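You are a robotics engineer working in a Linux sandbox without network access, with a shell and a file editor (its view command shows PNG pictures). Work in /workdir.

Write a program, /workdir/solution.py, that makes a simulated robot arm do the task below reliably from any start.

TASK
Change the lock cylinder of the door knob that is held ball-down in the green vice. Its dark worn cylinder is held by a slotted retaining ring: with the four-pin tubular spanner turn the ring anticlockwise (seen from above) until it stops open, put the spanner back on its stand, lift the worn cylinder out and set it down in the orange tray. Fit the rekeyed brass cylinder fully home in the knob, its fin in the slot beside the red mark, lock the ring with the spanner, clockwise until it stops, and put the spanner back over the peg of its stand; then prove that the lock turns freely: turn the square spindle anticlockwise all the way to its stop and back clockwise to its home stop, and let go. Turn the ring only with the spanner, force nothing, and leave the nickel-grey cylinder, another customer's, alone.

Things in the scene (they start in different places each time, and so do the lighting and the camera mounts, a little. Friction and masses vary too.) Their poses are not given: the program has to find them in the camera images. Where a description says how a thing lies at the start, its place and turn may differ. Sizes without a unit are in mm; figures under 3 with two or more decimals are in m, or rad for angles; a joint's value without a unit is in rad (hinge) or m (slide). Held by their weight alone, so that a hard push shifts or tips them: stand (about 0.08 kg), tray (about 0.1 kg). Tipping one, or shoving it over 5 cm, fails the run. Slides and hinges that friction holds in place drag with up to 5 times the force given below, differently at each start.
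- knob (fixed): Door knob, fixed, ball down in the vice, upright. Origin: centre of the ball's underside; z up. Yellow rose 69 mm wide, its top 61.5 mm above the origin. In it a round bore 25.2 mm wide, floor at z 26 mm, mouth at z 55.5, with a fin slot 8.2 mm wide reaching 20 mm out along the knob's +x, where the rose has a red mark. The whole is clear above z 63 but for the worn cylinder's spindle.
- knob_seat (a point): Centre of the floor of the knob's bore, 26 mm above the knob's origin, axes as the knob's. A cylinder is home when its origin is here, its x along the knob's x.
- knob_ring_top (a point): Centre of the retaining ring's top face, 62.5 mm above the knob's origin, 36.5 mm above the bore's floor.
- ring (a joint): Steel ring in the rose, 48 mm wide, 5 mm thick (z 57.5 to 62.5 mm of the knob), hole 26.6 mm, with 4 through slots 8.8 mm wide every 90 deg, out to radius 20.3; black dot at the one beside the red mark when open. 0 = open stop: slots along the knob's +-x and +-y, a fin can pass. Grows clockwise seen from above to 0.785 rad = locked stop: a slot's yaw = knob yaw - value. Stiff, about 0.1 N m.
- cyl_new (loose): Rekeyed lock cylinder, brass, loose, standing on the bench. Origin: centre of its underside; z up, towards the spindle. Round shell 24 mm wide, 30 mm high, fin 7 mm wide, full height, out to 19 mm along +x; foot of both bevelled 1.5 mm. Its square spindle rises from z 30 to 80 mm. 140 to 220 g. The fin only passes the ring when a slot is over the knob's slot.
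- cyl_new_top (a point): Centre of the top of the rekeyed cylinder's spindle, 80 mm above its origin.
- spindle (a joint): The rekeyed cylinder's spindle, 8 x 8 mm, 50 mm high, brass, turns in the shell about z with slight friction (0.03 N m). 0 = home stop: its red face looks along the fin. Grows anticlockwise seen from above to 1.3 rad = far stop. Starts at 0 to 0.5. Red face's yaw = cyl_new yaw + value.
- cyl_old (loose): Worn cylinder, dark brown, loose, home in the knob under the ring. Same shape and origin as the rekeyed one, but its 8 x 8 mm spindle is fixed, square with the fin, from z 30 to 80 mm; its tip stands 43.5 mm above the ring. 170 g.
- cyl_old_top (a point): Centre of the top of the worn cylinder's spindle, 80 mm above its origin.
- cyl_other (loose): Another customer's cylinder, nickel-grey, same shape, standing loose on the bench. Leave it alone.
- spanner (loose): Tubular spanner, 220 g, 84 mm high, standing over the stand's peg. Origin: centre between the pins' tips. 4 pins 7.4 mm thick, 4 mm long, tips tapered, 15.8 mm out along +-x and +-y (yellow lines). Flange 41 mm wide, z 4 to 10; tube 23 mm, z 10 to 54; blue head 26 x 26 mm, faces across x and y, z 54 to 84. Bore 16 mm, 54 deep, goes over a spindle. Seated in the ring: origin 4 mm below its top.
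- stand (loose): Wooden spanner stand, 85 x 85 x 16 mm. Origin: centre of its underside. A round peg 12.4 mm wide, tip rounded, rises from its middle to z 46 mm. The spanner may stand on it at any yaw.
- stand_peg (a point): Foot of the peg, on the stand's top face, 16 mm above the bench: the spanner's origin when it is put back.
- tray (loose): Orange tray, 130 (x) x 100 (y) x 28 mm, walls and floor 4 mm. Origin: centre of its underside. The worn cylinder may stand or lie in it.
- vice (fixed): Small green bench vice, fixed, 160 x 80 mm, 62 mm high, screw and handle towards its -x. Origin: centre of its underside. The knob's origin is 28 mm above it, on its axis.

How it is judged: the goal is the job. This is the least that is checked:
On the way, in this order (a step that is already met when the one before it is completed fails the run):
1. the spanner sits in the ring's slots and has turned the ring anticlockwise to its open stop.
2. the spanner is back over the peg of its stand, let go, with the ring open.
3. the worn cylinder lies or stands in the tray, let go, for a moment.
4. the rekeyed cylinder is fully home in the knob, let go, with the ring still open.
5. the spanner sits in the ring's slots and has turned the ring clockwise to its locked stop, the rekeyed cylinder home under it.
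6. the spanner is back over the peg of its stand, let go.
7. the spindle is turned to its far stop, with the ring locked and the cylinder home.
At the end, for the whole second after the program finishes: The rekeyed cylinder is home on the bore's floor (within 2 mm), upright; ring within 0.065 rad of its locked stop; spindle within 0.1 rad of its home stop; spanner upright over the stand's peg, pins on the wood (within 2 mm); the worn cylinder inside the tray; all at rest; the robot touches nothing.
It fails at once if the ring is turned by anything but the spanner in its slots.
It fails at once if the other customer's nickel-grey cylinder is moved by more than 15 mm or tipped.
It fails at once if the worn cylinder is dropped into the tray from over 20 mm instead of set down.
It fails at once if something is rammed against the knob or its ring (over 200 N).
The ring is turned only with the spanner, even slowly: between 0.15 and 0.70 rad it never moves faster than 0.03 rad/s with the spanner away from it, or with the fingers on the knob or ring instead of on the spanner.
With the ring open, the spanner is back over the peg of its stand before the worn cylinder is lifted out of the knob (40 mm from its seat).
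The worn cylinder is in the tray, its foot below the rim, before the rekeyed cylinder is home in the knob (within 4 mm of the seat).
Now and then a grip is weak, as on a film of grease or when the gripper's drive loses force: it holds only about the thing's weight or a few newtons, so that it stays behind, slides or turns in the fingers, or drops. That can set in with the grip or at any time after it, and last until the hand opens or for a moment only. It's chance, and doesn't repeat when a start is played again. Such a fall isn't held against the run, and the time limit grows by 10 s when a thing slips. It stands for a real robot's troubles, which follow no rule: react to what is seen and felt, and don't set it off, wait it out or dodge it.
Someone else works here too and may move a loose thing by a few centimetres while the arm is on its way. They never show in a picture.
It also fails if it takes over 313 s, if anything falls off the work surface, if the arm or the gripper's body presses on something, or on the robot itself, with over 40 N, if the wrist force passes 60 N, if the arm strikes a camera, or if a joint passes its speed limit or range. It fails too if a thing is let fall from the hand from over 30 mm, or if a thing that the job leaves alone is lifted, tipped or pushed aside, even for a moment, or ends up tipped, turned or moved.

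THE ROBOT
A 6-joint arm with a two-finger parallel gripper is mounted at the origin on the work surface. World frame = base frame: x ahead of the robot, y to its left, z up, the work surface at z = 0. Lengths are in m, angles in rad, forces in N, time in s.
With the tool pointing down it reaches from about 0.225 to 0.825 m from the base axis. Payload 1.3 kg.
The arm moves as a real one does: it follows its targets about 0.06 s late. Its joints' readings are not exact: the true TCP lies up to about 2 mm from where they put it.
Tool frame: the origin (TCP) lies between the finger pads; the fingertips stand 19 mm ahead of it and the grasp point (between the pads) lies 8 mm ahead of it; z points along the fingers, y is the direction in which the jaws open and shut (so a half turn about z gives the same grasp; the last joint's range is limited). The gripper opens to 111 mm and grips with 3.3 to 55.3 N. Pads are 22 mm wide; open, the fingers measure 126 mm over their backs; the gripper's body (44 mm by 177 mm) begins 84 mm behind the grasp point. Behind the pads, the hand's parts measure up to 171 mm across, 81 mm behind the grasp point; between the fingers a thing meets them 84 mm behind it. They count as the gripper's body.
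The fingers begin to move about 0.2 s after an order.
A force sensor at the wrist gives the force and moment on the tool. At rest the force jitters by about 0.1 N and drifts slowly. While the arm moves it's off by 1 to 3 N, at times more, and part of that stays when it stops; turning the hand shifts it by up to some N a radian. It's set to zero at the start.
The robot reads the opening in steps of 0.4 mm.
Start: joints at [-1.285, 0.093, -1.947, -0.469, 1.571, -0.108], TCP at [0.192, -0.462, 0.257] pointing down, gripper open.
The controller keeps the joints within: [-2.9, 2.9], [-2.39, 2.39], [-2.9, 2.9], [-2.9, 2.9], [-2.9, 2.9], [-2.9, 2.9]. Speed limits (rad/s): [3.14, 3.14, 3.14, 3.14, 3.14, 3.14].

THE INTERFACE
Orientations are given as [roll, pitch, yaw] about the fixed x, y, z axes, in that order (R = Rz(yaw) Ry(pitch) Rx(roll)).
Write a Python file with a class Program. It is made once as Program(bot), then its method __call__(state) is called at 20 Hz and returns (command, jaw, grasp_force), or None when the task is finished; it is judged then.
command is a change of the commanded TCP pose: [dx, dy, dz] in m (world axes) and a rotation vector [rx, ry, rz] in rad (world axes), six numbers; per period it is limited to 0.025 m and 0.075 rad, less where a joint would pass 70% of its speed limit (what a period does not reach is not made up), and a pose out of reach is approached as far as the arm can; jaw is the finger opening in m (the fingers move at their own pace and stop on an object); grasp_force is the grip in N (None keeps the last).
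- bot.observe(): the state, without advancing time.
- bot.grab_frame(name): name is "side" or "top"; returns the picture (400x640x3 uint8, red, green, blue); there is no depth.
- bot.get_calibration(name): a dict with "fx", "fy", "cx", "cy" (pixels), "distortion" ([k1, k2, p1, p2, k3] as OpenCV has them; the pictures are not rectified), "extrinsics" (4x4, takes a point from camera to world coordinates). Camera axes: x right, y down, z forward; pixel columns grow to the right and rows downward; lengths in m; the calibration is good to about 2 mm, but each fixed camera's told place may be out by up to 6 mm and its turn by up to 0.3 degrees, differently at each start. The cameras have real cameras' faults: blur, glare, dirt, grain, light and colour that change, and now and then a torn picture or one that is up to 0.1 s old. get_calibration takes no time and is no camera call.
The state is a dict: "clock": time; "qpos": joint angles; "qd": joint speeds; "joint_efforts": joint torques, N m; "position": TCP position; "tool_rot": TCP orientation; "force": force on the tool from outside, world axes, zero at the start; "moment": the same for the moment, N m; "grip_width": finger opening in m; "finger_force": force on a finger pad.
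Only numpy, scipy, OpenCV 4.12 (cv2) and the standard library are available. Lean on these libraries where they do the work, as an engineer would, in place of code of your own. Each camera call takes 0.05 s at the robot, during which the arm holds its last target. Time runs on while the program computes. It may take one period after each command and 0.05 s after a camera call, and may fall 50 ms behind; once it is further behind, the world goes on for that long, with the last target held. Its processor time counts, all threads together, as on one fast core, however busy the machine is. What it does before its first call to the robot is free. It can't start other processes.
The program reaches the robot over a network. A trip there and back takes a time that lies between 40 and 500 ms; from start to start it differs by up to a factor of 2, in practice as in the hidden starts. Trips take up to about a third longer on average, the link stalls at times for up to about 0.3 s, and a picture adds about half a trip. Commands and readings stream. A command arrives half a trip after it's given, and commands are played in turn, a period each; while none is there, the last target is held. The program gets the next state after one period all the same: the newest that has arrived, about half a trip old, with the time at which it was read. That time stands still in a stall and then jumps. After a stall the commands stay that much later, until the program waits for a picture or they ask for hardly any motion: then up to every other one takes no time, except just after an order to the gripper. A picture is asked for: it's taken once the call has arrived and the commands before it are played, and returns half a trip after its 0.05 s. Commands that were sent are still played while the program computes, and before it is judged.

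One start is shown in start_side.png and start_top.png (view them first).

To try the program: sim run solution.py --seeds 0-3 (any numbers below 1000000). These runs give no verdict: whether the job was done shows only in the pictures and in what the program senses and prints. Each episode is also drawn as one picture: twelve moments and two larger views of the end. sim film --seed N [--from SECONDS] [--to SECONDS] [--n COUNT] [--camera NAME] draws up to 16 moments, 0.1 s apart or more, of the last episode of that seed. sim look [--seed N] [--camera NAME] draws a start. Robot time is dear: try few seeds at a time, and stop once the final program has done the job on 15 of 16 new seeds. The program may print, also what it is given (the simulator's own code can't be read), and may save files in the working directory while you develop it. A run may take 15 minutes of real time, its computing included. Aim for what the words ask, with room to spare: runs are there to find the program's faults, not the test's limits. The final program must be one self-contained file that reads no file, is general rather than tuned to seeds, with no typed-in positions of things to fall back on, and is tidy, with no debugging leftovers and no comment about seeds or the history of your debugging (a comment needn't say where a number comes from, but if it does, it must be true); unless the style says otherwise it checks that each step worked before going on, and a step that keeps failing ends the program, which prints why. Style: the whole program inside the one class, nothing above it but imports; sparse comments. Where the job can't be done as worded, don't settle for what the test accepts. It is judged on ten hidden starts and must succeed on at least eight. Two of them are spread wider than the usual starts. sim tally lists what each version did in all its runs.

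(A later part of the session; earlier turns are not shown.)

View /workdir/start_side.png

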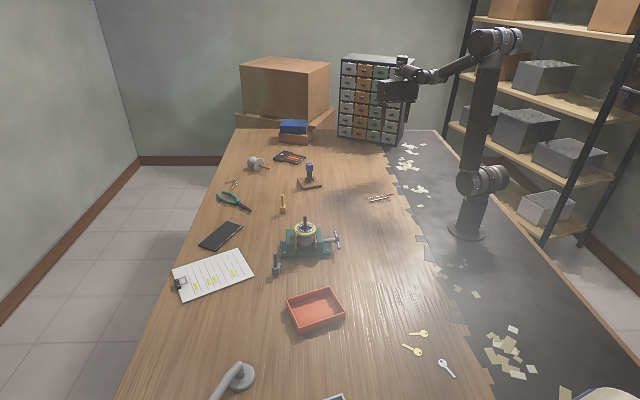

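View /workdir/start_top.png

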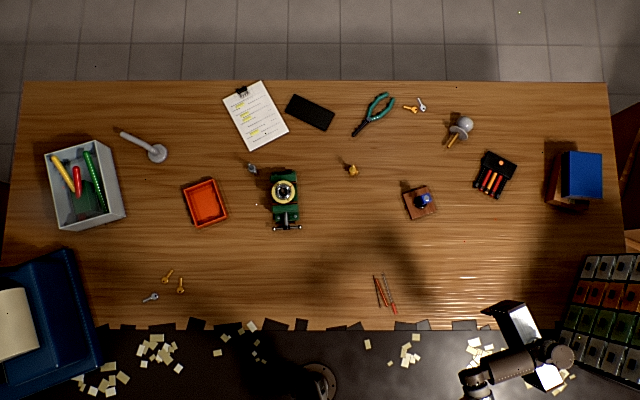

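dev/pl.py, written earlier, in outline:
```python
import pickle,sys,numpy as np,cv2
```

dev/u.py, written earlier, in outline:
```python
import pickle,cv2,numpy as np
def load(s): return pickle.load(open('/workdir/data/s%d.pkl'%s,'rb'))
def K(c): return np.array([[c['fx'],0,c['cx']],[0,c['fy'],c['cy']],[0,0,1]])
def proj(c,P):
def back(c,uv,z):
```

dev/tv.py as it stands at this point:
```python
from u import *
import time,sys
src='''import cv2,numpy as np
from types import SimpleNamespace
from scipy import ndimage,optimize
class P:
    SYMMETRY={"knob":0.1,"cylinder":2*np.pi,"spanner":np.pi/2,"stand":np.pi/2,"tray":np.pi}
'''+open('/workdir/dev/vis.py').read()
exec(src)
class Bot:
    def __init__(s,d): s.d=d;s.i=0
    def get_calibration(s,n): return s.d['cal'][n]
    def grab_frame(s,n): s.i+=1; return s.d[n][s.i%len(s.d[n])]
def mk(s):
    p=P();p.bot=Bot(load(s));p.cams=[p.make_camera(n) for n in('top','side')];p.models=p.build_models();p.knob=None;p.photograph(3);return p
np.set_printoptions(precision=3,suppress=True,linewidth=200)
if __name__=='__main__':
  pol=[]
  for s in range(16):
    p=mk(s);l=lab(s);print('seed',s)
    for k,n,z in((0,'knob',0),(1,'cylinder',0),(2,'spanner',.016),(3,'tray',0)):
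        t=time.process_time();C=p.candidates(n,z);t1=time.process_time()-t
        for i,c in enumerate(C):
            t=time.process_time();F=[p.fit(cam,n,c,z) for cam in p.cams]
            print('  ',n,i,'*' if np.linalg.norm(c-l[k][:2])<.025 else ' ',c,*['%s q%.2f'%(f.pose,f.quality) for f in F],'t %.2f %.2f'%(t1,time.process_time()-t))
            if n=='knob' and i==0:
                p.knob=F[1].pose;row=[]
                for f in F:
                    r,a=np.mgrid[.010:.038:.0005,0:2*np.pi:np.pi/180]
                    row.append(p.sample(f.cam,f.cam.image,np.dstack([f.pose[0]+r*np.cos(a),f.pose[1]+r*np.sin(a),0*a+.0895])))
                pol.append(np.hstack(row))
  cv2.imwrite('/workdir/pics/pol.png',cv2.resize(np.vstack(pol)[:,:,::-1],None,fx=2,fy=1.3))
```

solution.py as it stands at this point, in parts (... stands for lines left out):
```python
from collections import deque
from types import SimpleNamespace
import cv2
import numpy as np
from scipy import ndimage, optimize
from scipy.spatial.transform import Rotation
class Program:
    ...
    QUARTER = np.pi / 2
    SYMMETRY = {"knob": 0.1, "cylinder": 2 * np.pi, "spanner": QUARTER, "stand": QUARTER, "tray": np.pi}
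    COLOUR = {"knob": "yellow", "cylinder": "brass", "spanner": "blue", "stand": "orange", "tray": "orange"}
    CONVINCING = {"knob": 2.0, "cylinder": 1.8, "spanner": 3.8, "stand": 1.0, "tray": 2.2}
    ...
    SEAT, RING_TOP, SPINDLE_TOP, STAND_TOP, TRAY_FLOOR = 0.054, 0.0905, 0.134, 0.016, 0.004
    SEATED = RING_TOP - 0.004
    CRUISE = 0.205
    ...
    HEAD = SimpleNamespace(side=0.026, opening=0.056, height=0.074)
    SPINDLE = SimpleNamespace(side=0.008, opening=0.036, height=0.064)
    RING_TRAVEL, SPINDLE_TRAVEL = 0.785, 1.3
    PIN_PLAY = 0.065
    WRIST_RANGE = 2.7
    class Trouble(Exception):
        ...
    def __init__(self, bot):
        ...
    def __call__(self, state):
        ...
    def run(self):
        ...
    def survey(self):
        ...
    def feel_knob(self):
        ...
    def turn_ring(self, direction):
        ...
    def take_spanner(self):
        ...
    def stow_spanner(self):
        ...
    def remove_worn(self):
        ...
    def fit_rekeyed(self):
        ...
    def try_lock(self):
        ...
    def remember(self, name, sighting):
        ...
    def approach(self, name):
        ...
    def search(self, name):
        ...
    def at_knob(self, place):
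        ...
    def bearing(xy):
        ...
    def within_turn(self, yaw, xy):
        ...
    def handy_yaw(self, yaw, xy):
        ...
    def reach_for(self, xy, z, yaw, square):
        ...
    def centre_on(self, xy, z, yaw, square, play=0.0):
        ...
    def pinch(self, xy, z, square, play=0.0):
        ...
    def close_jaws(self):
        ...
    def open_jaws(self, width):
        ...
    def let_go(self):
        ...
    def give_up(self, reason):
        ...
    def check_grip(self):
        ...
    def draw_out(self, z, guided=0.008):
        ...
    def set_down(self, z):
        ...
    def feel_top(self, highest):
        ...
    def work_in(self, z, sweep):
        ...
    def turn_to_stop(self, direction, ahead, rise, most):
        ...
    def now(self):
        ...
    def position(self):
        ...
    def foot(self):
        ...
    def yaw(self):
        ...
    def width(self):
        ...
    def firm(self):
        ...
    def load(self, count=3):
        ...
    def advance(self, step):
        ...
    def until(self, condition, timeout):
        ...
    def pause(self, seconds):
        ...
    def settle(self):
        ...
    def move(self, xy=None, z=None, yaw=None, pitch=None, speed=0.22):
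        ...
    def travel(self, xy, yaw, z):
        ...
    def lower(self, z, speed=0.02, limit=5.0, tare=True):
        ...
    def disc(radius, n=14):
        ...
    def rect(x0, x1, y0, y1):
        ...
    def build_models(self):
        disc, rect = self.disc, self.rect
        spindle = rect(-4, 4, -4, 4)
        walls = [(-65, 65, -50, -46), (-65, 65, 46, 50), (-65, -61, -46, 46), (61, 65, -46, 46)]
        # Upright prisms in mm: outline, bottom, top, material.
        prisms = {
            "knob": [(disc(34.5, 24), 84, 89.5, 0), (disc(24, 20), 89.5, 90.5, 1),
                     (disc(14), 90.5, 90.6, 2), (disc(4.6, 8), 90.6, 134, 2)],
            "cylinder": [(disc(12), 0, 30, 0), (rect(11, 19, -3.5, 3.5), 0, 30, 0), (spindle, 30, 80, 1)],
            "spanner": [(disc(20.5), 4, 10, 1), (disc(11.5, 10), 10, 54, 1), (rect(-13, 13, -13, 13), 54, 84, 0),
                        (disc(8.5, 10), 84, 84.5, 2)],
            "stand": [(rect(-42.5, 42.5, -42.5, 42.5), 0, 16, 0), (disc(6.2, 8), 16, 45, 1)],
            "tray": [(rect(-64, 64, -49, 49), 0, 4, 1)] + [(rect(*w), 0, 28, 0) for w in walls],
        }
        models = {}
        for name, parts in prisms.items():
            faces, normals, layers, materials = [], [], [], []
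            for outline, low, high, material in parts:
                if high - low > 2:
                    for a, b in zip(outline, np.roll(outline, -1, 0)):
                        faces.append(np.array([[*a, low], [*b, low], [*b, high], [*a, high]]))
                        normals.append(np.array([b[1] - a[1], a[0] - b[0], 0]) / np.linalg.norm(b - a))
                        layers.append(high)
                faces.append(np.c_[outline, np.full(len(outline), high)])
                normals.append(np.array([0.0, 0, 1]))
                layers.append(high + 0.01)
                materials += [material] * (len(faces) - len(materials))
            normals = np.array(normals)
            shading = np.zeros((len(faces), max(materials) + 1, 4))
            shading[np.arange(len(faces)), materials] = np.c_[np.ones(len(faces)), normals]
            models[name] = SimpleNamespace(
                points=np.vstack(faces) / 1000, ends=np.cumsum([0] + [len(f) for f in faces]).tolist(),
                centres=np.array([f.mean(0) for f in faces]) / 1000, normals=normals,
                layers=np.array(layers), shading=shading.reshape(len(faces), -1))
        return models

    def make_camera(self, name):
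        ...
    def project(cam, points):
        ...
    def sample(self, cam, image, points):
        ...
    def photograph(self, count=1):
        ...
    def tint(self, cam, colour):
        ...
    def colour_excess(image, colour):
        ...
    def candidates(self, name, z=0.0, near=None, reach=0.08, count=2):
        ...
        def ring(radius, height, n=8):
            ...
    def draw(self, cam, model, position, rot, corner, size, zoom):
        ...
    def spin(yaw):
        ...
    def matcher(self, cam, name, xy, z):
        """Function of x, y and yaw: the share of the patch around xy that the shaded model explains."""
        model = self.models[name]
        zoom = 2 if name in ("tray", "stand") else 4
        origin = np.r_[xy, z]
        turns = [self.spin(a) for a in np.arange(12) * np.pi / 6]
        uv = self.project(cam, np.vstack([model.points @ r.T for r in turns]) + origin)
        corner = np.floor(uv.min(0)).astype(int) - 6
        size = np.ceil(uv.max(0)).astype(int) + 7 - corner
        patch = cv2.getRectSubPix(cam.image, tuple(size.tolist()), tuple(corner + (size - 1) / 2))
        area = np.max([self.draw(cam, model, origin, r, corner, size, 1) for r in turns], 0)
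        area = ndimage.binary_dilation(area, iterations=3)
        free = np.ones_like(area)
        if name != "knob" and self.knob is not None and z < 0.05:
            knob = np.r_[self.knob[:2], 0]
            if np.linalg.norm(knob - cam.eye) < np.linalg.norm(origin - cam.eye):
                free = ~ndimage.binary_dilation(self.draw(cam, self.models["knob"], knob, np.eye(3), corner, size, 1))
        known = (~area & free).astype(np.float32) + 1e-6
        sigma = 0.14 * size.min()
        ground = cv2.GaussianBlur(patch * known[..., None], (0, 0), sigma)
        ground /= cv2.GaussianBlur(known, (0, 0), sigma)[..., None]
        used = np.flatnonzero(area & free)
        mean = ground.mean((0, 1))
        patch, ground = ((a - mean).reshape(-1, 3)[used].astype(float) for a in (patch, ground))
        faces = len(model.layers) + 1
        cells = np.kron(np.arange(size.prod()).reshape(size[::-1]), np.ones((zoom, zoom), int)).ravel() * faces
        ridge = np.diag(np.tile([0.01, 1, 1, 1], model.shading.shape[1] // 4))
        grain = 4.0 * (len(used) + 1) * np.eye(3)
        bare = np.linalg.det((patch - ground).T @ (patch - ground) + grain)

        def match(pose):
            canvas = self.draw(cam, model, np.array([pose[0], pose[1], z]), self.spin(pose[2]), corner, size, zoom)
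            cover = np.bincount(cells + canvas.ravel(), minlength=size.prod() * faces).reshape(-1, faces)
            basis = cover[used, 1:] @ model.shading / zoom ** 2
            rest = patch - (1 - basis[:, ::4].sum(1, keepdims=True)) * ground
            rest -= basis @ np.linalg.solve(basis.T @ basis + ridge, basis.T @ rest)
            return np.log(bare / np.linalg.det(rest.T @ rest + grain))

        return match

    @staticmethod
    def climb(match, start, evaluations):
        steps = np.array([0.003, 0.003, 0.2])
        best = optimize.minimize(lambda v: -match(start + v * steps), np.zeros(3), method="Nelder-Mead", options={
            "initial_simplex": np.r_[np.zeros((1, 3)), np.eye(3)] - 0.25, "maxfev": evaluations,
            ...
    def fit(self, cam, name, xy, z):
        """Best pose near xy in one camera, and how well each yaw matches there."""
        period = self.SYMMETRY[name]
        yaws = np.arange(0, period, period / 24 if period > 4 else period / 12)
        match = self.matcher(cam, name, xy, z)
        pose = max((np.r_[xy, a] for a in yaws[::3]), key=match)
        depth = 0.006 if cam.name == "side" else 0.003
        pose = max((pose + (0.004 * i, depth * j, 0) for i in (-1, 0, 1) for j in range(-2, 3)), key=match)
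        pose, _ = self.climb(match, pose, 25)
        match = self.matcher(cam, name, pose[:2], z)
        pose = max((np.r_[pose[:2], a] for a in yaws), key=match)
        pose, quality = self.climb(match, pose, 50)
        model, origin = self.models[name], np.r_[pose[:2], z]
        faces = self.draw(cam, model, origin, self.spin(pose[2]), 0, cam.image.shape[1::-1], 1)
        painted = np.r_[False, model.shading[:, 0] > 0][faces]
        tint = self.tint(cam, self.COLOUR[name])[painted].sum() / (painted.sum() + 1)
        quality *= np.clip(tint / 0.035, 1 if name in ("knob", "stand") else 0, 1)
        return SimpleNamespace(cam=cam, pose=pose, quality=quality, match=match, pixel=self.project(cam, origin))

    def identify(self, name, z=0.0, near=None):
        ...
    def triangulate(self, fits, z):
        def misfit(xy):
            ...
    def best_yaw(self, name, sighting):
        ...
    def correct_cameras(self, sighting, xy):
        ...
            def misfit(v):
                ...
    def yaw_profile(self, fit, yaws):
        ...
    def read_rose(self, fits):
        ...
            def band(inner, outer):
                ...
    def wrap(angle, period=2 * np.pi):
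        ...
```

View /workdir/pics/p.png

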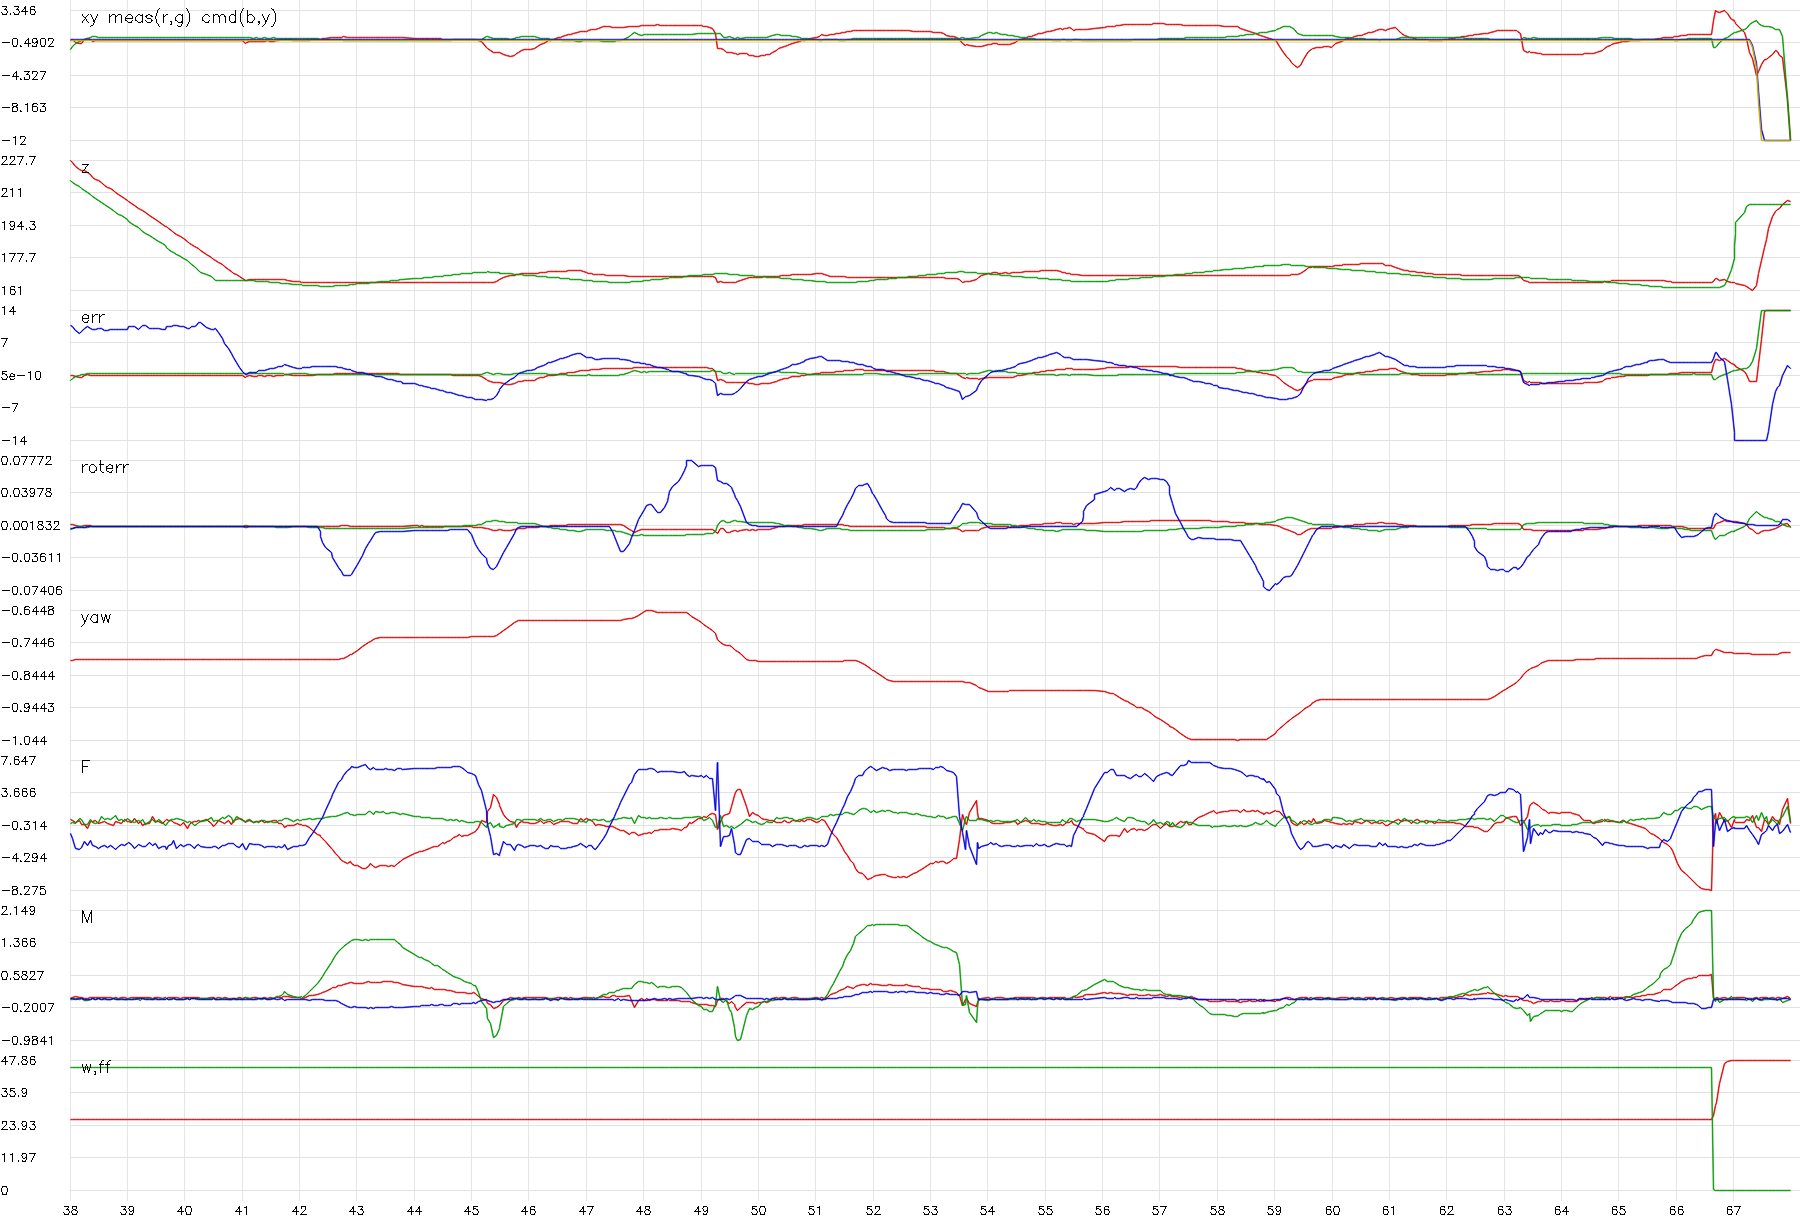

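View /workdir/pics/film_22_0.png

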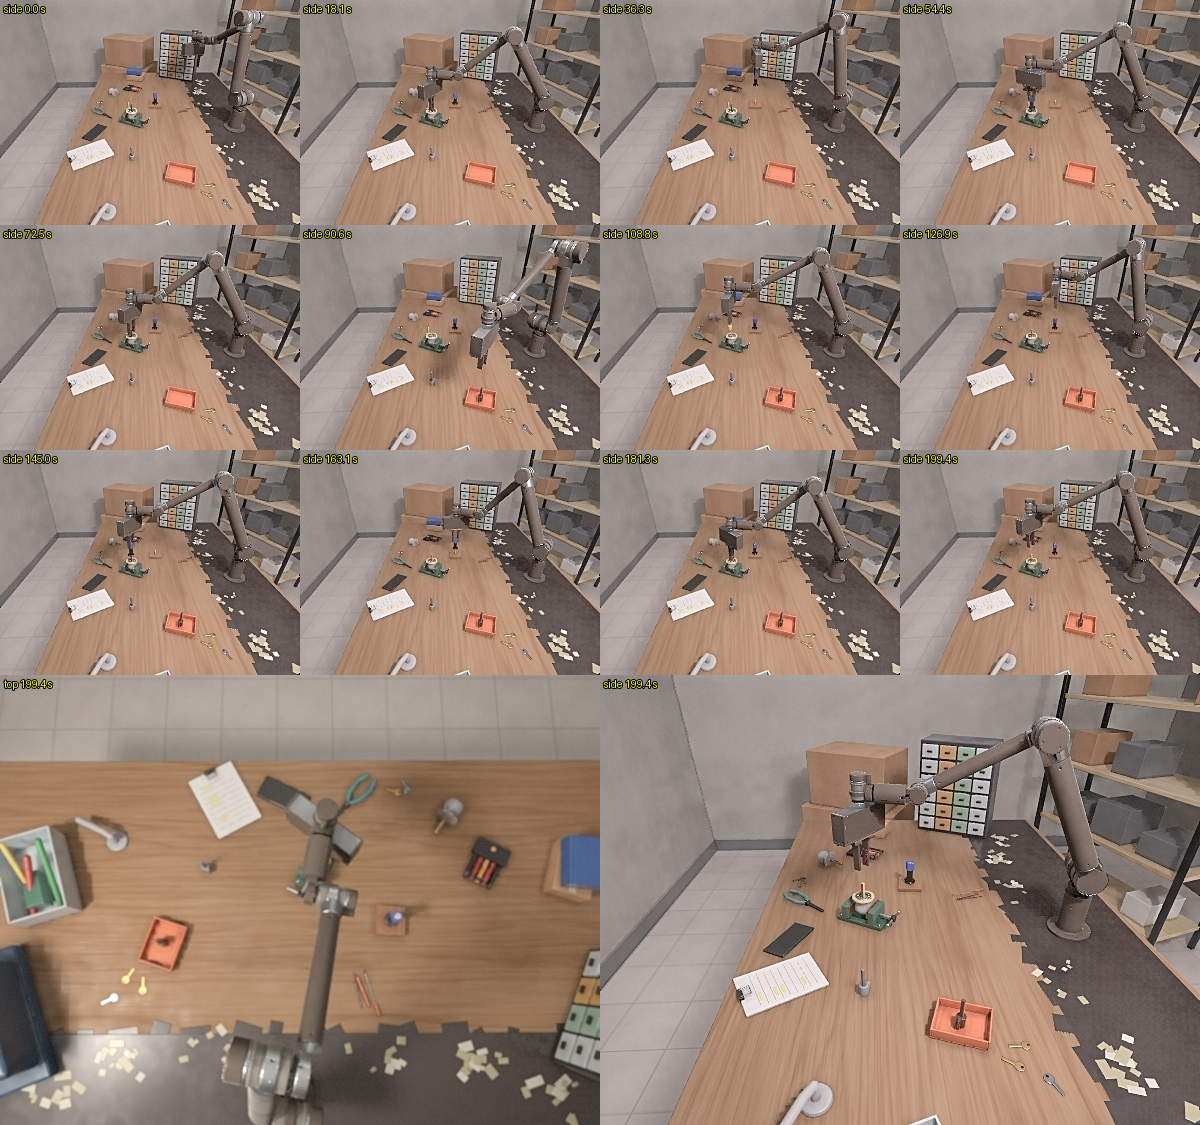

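```bash
cd /workdir; python3 - <<'E'
import pickle,numpy as np,sys
sys.path.insert(0,'dev');from pl import plot
rows=[]
for s,a in((1,32.5),(1,51),(1,69.8),(2,32.5),(0,33)):
    L=[l for l in pickle.load(open('data/r%d.pkl'%s,'rb'))['log'] if l[1]['clock']>a][:170]
    rows.append(('%d %.0f Fz,z/50,ff/20'%(s,a),[(l[1]['force'][2],l[1]['position'][2]*20,l[1]['finger_force']/20) for l in L]))
plot(np.arange(170)/20,rows,H=200)
s=open('dev/vis.py').read()
s=s.replace("spindle = rect(-4, 4, -4, 4)","spindle = rect(-4, 4, -4, 4) @ self.spin(0.25)[:2, :2].T")
s=s.replace('''            models[name] = SimpleNamespace(
''','''            paint = np.ones((3, len(faces), 1))
            if name == "cylinder":
                paint[:, -4, 0] = 0.85, 0.3, 0.55  # the spindle's red face
            models[name] = SimpleNamespace(
''').replace("shading=shading.reshape(len(faces), -1))","shading=paint * shading.reshape(len(faces), -1))")
s=s.replace("model.shading[:, 0] > 0","model.shading[0, :, 0] > 0")
a=s.index("        mean = ground.mean");b=s.index("        return match\n")
s=s[:a]+'''        shadow = self.SH * ground.mean((0, 1))
        noise = (len(used) + 1) * (4.0 * np.eye(3) + np.outer(shadow, shadow))
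        patch, ground = (a.reshape(-1, 3)[used].T.astype(float) for a in (patch, ground))
        faces = len(model.layers) + 1
        cells = np.kron(np.arange(size.prod()).reshape(size[::-1]), np.ones((zoom, zoom), int)).ravel() * faces
        ridge = np.diag(np.tile([0.001, self.RG, self.RG, self.RG], model.shading.shape[2] // 4))
        bare = np.linalg.det((patch - ground) @ (patch - ground).T + noise)

        def match(pose):
            canvas = self.draw(cam, model, np.array([pose[0], pose[1], z]), self.spin(pose[2]), corner, size, zoom)
            cover = np.bincount(cells + canvas.ravel(), minlength=size.prod() * faces).reshape(-1, faces)
            cover = cover[used] / zoom ** 2
            basis = cover[:, 1:] @ model.shading
            across = basis.transpose(0, 2, 1)
            rest = patch - cover[:, 0] * ground
            rest -= (basis @ np.linalg.solve(across @ basis + ridge, across @ rest[..., None]))[..., 0]
            return np.log(bare / np.linalg.det(rest @ rest.T + noise))

'''+s[b:]
s=s.replace("iterations=3)","iterations=self.IT)").replace("sigma = 0.14 *","sigma = self.SG *")
open('dev/vis.py','w').write(s)
E
cat > dev/tv.py <<'E'
from u import *
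import time,sys,os
exec(''.join(open('/workdir/dev/%s.py'%n).read() for n in('head','hand','vis')) if os.path.exists('/workdir/dev/head.py') else open('/workdir/solution.py').read())
class Bot:
    def __init__(s,d): s.d=d;s.i=0
    def get_calibration(s,n): return s.d['cal'][n]
    def grab_frame(s,n): s.i+=1; return s.d[n][s.i%len(s.d[n])]
def mk(s):
    p=Program(Bot(load(s)));p.photograph(3);k=p.ks=p.identify('knob');p.knob=k.xy;p.correct_cameras(k,k.xy);return p
np.set_printoptions(precision=3,suppress=True,linewidth=220)
E
cat > dev/tv3.py <<'E'
from tv import *
from multiprocessing import Pool
T=[25,140,220,62,300,350,330,12,325,188,30,None,325,172,290,250]
def job(par):
    Program.SH,Program.RG,Program.IT,Program.SG=par;out=[];E=[];Q=[];rng=np.random.default_rng(0)
    for s in range(16):
        if T[s] is None: continue
        p=mk(s);c=p.identify('cylinder',0,lab(s)[1]);Y=np.arange(36)*np.pi/18;m=[];Q.append(c.quality)
        for j in range(2):
            F=[p.fit(cam,'cylinder',c.xy+rng.normal(0,.003,2),0) for cam in p.cams]
            q=sum(p.yaw_profile(f,Y) for f in F);d=p.wrap(Y-np.radians(T[s]));m.append(q[abs(d)<.4].max()-q[abs(d)>.7].max());E.append(abs(d[q.argmax()]))
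        out.append(min(m))
    return par,np.round(out,2),np.mean(E).round(2),np.min(Q).round(1)
with Pool(4) as P:
    for r in P.imap(job,[(0,1,3,.14),(.1,1,3,.14),(.25,1,3,.14),(.1,5,3,.14),(.1,1,2,.14),(.1,5,2,.08),(.1,5,1,.08),(.25,5,1,.08)]): print(*r)
E
OMP_NUM_THREADS=1 python3 dev/tv3.py
```

View /workdir/pics/p.png

```text
(0, 1, 3, 0.14) [ 1.14 -0.38  0.73 -0.08  0.71  0.65  1.21  0.25  0.37  0.37  0.71  0.83  1.24  0.71  0.53] 0.4 2.5
(0.1, 1, 3, 0.14) [ 0.97 -0.46  0.59 -0.01  0.7   0.58  1.22  0.61  0.21  0.36  0.6   0.79  1.23  0.65  0.45] 0.43 2.5
(0.25, 1, 3, 0.14) [ 0.82 -0.51  0.51 -0.2   0.67  0.49  1.12  0.26  0.18  0.41  0.42  0.86  1.19  0.64  0.42] 0.42 2.4
(0.1, 5, 3, 0.14) [ 0.64 -0.77  0.21 -0.18  0.96  0.54  1.52  0.24  0.18  0.17  0.33  0.71  0.81  0.66  0.45] 0.43 2.4
(0.1, 1, 2, 0.14) [ 1.16 -0.61  0.67 -0.09  0.8   0.62  1.36  0.31  0.37  0.51  0.63  0.86  1.34  0.74  0.5 ] 0.36 2.6
(0.1, 5, 2, 0.08) [ 0.87 -0.85 -0.32 -0.19  1.13  0.53  1.66  0.65  0.23  0.16  0.27  0.73  0.89  0.74  0.49] 0.51 2.4
(0.1, 5, 1, 0.08) [ 0.98 -1.46 -0.34 -0.15  1.24  0.66  1.87  0.71  0.2   0.04  0.25  0.8   1.01  0.76  0.55] 0.55 2.5
(0.25, 5, 1, 0.08) [ 0.56 -1.44  0.23 -0.69  1.07  0.65  1.38  0.1   0.17  0.23  0.31  0.79  0.84  0.74  0.48] 0.42 2.5
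```

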